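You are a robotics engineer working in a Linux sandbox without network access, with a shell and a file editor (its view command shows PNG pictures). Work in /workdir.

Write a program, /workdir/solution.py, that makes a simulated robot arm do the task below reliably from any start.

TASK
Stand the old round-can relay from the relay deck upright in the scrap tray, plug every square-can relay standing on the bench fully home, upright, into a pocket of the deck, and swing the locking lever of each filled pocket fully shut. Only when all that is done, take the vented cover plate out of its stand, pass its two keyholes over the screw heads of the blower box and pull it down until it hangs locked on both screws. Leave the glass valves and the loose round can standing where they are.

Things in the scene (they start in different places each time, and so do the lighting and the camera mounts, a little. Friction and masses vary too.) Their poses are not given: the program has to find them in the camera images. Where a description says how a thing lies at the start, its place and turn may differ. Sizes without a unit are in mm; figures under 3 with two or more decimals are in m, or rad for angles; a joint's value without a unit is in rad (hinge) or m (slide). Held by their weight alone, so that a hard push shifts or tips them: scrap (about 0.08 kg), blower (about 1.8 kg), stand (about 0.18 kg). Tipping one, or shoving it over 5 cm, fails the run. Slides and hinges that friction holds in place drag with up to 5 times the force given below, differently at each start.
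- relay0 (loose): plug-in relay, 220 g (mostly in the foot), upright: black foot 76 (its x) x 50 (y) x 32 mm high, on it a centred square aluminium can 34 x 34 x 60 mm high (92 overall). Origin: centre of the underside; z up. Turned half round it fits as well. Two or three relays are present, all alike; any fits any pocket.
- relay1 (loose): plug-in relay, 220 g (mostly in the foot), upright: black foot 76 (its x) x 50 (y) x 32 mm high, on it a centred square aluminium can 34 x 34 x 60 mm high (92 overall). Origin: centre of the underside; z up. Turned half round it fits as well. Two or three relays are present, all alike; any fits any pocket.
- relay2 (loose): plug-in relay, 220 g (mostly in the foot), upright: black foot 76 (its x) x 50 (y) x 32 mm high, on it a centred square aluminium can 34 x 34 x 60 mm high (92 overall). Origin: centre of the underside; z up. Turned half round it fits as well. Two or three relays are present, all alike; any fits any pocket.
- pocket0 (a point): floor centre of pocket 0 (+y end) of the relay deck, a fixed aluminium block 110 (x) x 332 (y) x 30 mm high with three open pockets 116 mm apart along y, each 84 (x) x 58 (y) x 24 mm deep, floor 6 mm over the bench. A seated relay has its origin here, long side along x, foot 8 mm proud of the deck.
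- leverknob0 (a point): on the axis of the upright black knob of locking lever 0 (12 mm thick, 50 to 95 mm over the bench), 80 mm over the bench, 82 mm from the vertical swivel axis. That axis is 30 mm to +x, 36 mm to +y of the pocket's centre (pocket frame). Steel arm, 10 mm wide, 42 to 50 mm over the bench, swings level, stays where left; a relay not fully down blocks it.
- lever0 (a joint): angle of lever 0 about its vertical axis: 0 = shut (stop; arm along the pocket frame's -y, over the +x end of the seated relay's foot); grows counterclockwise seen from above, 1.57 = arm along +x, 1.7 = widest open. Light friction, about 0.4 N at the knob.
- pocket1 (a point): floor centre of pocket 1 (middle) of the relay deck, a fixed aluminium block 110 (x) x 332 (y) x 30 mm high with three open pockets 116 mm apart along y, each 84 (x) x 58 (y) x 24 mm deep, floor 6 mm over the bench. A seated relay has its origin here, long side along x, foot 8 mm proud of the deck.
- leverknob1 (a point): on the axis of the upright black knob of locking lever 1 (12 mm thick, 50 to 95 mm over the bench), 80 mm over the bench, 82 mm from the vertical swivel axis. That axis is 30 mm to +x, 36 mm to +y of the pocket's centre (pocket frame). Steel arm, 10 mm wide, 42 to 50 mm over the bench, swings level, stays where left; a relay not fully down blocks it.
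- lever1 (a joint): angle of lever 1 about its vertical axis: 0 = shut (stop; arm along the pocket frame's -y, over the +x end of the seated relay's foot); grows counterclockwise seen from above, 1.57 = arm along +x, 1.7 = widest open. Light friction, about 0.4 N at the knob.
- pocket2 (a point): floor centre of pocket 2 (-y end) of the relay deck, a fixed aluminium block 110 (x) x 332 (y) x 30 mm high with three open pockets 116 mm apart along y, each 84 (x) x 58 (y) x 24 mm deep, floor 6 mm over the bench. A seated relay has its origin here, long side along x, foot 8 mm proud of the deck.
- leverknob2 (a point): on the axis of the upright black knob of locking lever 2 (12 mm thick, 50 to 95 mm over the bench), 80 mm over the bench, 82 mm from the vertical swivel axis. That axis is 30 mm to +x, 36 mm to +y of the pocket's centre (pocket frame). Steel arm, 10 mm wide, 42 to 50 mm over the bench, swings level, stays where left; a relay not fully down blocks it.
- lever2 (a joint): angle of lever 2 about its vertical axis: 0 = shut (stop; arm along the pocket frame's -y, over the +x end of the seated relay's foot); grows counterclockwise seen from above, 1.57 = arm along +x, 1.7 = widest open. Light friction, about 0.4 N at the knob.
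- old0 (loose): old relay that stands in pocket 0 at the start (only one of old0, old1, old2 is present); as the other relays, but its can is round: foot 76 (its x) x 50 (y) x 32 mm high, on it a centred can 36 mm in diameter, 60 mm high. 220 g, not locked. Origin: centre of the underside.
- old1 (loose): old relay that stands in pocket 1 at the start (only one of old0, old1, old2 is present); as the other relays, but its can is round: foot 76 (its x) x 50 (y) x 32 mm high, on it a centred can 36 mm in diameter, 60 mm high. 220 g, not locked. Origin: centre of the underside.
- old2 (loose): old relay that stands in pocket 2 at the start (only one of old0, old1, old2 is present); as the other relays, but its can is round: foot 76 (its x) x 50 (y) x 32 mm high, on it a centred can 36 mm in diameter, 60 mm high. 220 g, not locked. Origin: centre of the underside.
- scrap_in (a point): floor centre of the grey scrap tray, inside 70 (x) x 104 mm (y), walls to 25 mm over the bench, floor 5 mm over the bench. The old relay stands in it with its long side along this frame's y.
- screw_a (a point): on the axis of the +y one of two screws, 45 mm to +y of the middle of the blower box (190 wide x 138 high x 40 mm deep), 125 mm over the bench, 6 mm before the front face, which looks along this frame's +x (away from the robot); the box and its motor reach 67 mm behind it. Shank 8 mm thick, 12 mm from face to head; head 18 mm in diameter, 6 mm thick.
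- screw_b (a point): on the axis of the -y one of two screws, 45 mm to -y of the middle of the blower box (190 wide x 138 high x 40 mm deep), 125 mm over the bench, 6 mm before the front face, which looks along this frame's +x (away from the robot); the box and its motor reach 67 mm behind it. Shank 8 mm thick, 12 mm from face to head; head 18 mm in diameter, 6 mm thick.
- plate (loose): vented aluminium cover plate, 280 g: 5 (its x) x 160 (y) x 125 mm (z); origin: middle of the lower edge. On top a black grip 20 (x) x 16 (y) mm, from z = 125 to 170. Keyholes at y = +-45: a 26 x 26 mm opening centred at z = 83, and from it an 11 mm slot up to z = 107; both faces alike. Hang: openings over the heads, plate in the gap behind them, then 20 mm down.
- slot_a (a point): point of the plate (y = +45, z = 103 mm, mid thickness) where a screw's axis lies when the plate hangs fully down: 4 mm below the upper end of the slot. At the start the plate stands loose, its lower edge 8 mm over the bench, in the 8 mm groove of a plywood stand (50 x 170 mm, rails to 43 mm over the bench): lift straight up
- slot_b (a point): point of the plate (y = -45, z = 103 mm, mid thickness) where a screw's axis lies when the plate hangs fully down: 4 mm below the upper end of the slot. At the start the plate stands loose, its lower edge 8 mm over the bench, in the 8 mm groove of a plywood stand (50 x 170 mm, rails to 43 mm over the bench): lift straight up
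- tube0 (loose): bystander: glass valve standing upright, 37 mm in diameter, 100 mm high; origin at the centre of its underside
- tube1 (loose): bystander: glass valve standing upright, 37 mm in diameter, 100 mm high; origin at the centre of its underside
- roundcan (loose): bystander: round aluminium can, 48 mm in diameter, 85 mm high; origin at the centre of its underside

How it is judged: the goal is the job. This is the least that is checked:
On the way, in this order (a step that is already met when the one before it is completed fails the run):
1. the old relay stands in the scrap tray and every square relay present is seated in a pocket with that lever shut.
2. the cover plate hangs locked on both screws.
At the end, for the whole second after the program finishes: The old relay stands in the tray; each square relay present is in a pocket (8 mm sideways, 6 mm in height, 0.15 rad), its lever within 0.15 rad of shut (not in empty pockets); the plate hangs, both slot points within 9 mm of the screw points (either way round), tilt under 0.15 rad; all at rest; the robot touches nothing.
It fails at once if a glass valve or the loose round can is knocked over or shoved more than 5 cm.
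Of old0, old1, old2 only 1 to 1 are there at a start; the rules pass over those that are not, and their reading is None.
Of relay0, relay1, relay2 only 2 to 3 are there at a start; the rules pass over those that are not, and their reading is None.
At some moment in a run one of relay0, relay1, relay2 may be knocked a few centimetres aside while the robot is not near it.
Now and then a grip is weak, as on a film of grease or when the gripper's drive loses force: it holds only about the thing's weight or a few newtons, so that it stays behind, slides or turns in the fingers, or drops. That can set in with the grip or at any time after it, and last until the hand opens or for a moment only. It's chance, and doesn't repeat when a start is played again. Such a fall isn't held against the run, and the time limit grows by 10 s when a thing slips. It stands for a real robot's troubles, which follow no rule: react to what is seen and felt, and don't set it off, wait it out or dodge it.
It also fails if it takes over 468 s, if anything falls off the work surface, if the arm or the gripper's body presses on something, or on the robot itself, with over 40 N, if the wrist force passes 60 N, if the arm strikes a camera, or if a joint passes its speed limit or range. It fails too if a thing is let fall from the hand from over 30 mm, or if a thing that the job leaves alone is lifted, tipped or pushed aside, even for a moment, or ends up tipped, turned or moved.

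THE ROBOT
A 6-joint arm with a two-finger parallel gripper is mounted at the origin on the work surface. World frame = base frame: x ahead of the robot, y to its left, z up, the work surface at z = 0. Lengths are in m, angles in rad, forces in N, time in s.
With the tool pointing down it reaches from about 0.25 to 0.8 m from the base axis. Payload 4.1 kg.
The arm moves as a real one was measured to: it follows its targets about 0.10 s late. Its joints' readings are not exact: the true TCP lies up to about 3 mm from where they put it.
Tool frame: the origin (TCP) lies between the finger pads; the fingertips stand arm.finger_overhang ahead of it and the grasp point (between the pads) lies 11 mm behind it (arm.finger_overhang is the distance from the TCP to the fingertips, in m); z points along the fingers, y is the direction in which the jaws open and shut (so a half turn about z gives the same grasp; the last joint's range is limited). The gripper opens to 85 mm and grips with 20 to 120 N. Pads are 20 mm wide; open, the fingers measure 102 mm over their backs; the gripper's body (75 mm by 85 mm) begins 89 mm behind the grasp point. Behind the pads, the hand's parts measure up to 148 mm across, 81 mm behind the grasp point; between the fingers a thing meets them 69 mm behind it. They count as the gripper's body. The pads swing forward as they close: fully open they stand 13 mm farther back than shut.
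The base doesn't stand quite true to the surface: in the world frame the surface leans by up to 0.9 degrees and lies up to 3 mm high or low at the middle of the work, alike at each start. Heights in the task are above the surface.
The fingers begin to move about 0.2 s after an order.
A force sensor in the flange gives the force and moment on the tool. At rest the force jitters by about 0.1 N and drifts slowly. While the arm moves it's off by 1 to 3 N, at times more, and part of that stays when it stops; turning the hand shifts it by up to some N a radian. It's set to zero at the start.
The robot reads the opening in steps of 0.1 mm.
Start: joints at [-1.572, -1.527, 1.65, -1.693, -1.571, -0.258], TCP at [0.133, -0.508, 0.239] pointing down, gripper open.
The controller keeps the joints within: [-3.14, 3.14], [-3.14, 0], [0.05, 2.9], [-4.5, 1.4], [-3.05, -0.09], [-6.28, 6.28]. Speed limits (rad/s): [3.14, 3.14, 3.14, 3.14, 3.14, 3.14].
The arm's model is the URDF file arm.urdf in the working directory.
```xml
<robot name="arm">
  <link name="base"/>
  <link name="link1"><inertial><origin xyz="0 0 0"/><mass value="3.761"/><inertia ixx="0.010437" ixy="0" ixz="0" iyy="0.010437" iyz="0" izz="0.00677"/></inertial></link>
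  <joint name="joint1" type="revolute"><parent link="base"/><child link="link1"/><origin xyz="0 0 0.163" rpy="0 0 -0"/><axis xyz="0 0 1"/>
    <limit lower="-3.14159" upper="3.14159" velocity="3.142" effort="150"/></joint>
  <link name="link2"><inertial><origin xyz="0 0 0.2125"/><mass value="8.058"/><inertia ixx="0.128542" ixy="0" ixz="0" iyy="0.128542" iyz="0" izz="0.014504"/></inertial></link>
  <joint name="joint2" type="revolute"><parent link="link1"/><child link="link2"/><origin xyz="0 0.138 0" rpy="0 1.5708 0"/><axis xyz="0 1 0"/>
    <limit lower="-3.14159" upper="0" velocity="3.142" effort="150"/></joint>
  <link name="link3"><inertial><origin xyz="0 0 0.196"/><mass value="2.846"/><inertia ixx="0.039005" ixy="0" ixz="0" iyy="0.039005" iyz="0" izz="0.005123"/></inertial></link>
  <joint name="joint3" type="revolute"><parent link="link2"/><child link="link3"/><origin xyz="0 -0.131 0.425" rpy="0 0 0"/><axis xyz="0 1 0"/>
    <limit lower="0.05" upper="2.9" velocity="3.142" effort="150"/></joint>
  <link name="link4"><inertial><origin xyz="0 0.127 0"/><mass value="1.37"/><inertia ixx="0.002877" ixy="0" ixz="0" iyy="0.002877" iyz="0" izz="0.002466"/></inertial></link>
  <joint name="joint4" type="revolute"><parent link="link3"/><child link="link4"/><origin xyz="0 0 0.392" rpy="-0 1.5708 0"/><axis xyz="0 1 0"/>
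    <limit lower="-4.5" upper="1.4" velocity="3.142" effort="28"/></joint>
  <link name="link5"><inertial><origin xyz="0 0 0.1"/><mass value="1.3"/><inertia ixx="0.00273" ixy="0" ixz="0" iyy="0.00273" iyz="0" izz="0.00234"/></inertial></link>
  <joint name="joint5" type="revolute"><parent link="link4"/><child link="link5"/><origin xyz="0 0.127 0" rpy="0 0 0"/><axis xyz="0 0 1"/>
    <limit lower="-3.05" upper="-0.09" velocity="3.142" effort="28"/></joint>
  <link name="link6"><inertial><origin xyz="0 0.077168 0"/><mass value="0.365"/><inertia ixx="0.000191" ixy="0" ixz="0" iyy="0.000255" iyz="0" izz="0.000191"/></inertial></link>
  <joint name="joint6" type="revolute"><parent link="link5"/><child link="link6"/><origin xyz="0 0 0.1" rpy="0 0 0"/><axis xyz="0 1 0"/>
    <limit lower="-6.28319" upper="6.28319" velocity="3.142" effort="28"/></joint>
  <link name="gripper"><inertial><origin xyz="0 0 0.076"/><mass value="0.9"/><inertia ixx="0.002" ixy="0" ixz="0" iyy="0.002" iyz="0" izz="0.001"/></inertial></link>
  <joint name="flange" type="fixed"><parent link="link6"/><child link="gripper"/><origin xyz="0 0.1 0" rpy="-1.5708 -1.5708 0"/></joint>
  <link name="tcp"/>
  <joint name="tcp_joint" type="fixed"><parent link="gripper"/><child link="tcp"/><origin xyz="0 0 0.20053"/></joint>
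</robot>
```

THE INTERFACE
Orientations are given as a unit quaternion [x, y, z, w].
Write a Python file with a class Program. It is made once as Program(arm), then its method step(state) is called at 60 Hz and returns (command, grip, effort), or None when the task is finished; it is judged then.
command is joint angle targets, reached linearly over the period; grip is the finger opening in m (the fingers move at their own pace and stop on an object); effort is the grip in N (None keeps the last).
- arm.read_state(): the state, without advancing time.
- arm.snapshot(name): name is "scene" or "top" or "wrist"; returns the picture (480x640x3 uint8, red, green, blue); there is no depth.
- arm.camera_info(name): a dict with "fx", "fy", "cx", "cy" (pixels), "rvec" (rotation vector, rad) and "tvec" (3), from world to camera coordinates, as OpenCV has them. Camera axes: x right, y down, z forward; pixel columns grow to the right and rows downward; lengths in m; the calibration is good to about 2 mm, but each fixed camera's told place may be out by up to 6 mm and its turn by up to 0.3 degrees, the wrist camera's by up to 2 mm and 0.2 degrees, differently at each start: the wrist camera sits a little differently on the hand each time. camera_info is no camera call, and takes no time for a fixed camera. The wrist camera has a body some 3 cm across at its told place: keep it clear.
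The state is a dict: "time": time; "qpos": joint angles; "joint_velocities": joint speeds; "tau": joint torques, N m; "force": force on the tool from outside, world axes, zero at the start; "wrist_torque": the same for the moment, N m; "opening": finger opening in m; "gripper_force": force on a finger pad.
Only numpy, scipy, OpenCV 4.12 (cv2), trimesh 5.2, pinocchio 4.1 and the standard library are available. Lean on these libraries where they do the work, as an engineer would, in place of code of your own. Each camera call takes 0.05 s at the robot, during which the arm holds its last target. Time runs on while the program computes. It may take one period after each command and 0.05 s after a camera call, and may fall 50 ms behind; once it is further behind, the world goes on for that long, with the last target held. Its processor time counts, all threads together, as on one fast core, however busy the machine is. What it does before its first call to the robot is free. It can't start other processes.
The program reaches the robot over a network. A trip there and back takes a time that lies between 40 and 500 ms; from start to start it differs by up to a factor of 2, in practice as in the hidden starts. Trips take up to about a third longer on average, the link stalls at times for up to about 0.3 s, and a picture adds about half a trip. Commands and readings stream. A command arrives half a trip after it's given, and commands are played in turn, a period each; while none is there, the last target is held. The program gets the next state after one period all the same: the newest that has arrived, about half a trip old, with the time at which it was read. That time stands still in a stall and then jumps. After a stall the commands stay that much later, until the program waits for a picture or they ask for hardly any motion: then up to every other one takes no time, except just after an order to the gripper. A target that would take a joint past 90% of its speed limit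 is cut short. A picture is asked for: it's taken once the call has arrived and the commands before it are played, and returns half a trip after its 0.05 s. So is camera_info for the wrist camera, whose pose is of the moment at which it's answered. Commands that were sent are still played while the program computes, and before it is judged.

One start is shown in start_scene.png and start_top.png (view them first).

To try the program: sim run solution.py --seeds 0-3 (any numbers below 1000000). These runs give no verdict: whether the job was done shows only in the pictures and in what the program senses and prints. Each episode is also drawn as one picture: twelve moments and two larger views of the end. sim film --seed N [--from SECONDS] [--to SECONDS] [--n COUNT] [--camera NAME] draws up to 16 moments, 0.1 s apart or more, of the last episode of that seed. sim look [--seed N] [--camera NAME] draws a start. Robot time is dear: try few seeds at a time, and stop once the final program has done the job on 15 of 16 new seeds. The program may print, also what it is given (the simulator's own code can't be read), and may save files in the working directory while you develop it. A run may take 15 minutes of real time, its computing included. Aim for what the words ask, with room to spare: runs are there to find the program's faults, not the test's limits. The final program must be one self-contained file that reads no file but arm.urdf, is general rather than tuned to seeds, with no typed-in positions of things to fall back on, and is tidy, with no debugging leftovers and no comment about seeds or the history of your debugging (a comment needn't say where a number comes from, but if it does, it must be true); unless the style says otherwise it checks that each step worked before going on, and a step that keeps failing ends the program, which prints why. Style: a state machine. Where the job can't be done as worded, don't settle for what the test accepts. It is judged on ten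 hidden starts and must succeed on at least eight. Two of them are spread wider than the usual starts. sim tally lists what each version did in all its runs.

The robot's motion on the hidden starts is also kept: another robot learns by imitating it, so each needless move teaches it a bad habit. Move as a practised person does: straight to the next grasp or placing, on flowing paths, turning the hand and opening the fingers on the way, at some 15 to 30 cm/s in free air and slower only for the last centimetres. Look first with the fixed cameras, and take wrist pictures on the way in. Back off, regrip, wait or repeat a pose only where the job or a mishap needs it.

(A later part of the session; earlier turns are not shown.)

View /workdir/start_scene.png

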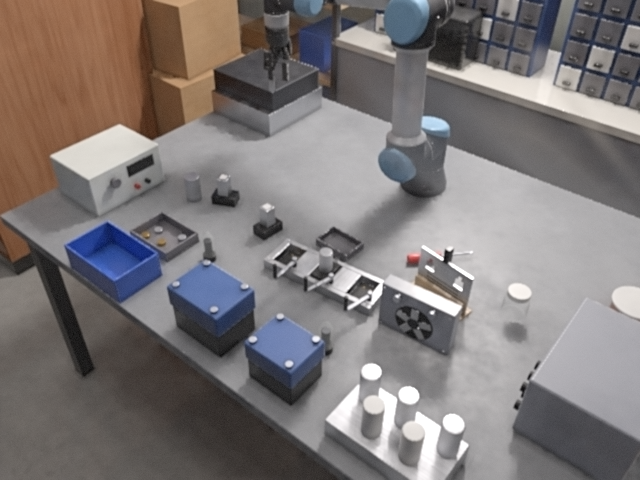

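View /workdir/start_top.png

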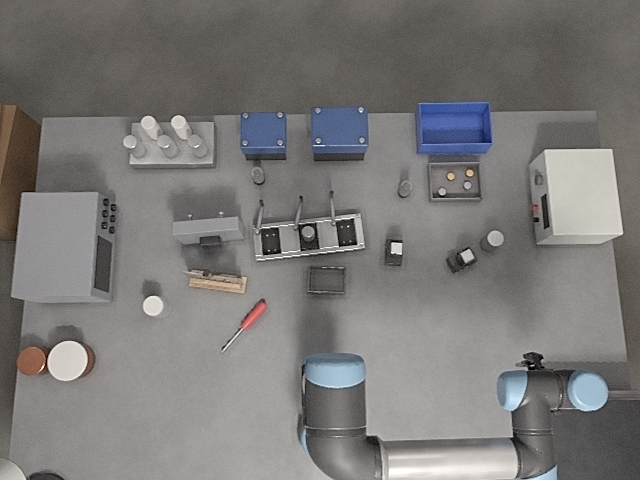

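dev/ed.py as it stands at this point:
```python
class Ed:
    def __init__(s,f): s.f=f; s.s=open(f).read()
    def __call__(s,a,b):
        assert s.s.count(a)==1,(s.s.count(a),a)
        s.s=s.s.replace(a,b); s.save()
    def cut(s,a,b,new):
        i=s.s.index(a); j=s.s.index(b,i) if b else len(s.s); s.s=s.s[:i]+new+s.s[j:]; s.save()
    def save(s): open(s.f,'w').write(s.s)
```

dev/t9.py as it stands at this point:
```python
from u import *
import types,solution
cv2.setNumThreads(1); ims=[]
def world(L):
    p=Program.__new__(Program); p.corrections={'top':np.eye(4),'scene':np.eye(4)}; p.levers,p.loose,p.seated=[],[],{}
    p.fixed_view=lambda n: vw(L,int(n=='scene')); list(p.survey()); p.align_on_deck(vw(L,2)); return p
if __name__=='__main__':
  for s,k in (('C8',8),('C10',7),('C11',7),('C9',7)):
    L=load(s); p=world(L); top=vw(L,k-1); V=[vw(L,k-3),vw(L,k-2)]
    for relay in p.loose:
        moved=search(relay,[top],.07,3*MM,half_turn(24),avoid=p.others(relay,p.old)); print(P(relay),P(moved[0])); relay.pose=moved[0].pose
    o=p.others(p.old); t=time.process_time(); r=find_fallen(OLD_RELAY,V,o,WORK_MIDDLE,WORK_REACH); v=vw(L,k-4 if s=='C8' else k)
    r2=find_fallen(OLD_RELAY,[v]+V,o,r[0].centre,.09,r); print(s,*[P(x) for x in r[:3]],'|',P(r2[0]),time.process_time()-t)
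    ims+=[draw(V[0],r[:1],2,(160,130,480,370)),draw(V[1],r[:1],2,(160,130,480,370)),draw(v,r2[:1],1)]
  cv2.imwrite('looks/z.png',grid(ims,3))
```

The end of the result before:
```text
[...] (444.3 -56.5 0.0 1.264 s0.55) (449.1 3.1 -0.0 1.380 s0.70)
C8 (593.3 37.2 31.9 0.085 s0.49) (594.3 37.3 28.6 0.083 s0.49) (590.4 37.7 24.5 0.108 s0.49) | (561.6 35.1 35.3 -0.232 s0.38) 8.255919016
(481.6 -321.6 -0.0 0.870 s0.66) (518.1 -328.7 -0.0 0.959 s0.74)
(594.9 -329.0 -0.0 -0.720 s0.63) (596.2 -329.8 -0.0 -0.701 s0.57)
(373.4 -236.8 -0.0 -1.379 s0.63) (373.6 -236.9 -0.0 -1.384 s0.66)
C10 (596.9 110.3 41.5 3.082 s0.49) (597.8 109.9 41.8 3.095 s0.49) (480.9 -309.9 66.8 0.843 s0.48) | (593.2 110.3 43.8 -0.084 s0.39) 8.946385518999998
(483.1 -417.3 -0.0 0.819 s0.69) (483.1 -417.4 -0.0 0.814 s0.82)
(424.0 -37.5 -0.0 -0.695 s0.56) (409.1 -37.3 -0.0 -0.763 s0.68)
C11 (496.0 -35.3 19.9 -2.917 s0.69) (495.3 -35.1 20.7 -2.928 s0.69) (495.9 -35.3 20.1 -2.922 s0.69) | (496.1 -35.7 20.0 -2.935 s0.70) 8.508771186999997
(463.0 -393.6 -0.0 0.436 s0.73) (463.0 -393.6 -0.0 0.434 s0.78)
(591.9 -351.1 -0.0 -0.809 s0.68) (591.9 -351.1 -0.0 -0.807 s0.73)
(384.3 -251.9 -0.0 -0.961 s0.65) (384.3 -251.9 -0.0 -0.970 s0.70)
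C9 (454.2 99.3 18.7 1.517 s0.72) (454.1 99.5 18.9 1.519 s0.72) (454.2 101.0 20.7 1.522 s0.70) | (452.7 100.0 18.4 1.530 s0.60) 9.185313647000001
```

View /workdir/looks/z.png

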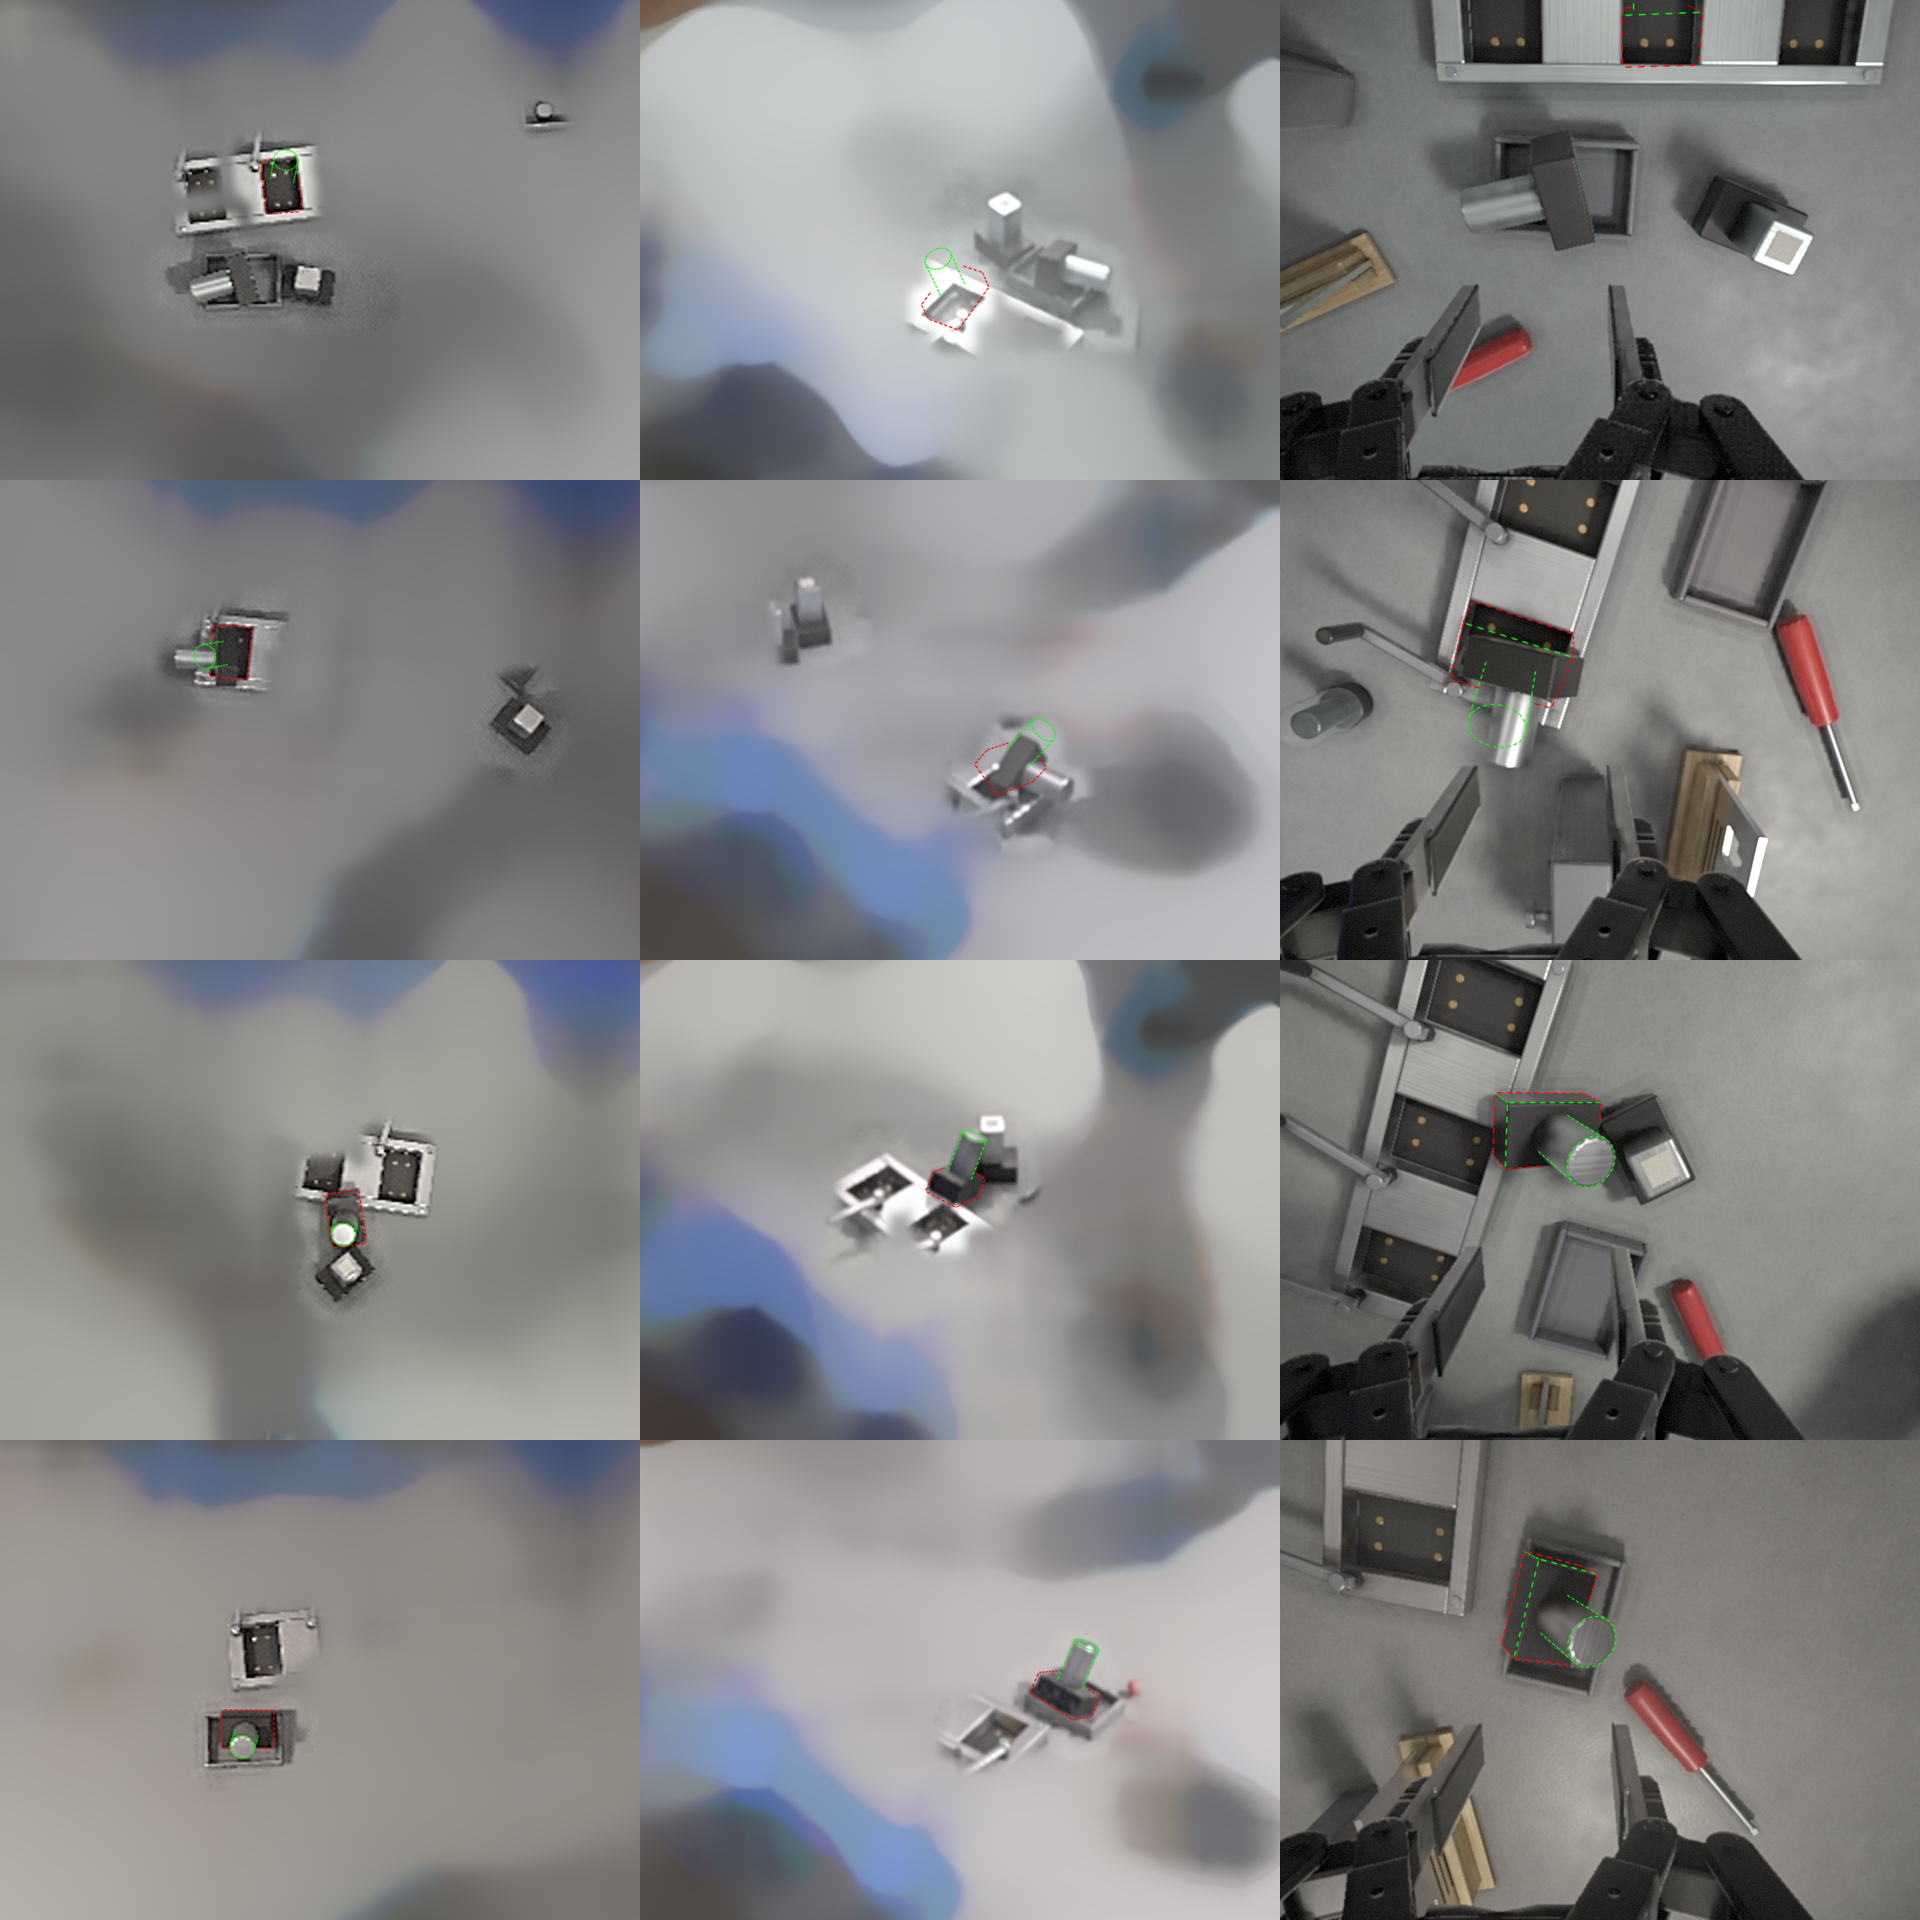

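```bash
cd /workdir; python3 - <<'E'
import sys; sys.path.insert(0,'dev')
from ed import Ed
R=Ed('solution.py')
R("        thing = fit(Thing(guess.shape, start), views[0], others=others)\n","        thing = fit(Thing(guess.shape, start), views[0], FREE if tilt_of(start) > 0.05 else STANDING, others)\n")
R("usable = tilted | (np.abs(unit(edges[1])[:, 2]) < 0.05)","usable = np.abs(unit(edges[1])[:, 2]) < (0.8 if tilted else 0.05)")
R("""        scores = [view.quality(thing, others) * np.sqrt(view.share_in_sight(thing, others)) for view in views]
""","""        parts = thing, Thing(thing.shape.above(40), thing.pose)  # a foot alone is much like an empty pocket
        scores = [min(view.quality(part, others) for part in parts) * np.sqrt(view.share_in_sight(thing, others))
                  for view in views]
""")
R("""        keep = (facing == 1) | ((facing == 2) & crease_shows)
""","""        end_on = np.abs((unit(edges["span"]) * unit(sight)).sum(1)) > 0.985
        keep = ((facing == 1) | ((facing == 2) & crease_shows)) & ~end_on
""")
E
cat >> dev/t9.py <<'E'
  for s,k,kw,g in (('C8',8,4,pose(.445,.095,.045,0,0,-1.57)),('C10',7,7,pose(.585,.11,.045,0,0,-1.57))):
    L=load(s); V=[vw(L,kw),vw(L,k-3),vw(L,k-2)]; rng=np.random.default_rng(0); o=[world(L).deck]
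    G=[Thing(OLD_RELAY,g@pose(*rng.normal(0,.01,3),*rng.normal(0,.25,3))) for _ in range(300)]
    r=fit_fallen(fit_fallen(G,V,o)[:30],V,o)[0]; print(P(r),pin.rpy.matrixToRpy(r.pose[:3,:3]),[round(v.quality(r,o),2) for v in V])
E
OMP_NUM_THREADS=1 python3 dev/t9.py | grep -v "^([^)]*) ([^)]*)$"
```

```text
C8 (447.4 20.5 34.5 -1.698 s0.44) (461.8 102.9 37.4 -2.932 s0.44) (445.2 20.2 53.1 -1.707 s0.43) | (463.2 83.0 35.6 0.271 s0.57) 9.857943404
C10 (493.5 -340.3 30.2 2.415 s0.49) (493.4 -340.6 29.1 2.389 s0.47) (502.0 -311.0 76.4 2.472 s0.45) | (547.6 119.3 63.4 0.715 s0.28) 8.355304413999999
C11 (495.4 -35.1 20.9 -2.930 s0.69) (496.0 -35.3 20.0 -2.921 s0.69) (495.9 -35.3 19.9 -2.919 s0.69) | (496.1 -35.7 20.0 -2.935 s0.70) 9.853324979
C9 (454.2 99.3 18.8 1.518 s0.72) (454.2 99.3 18.7 1.517 s0.72) (454.1 99.3 18.7 1.520 s0.72) | (452.8 100.0 18.4 1.530 s0.60) 10.689121512
(462.7 83.1 36.5 0.268 s0.56) [-1.54 -0.42  0.27] [np.float64(0.59), np.float64(0.45), np.float64(0.53)]
(584.7 106.3 48.5 0.063 s0.47) [-1.53  0.39  0.06] [np.float64(0.5), np.float64(0.44), np.float64(0.52)]
```

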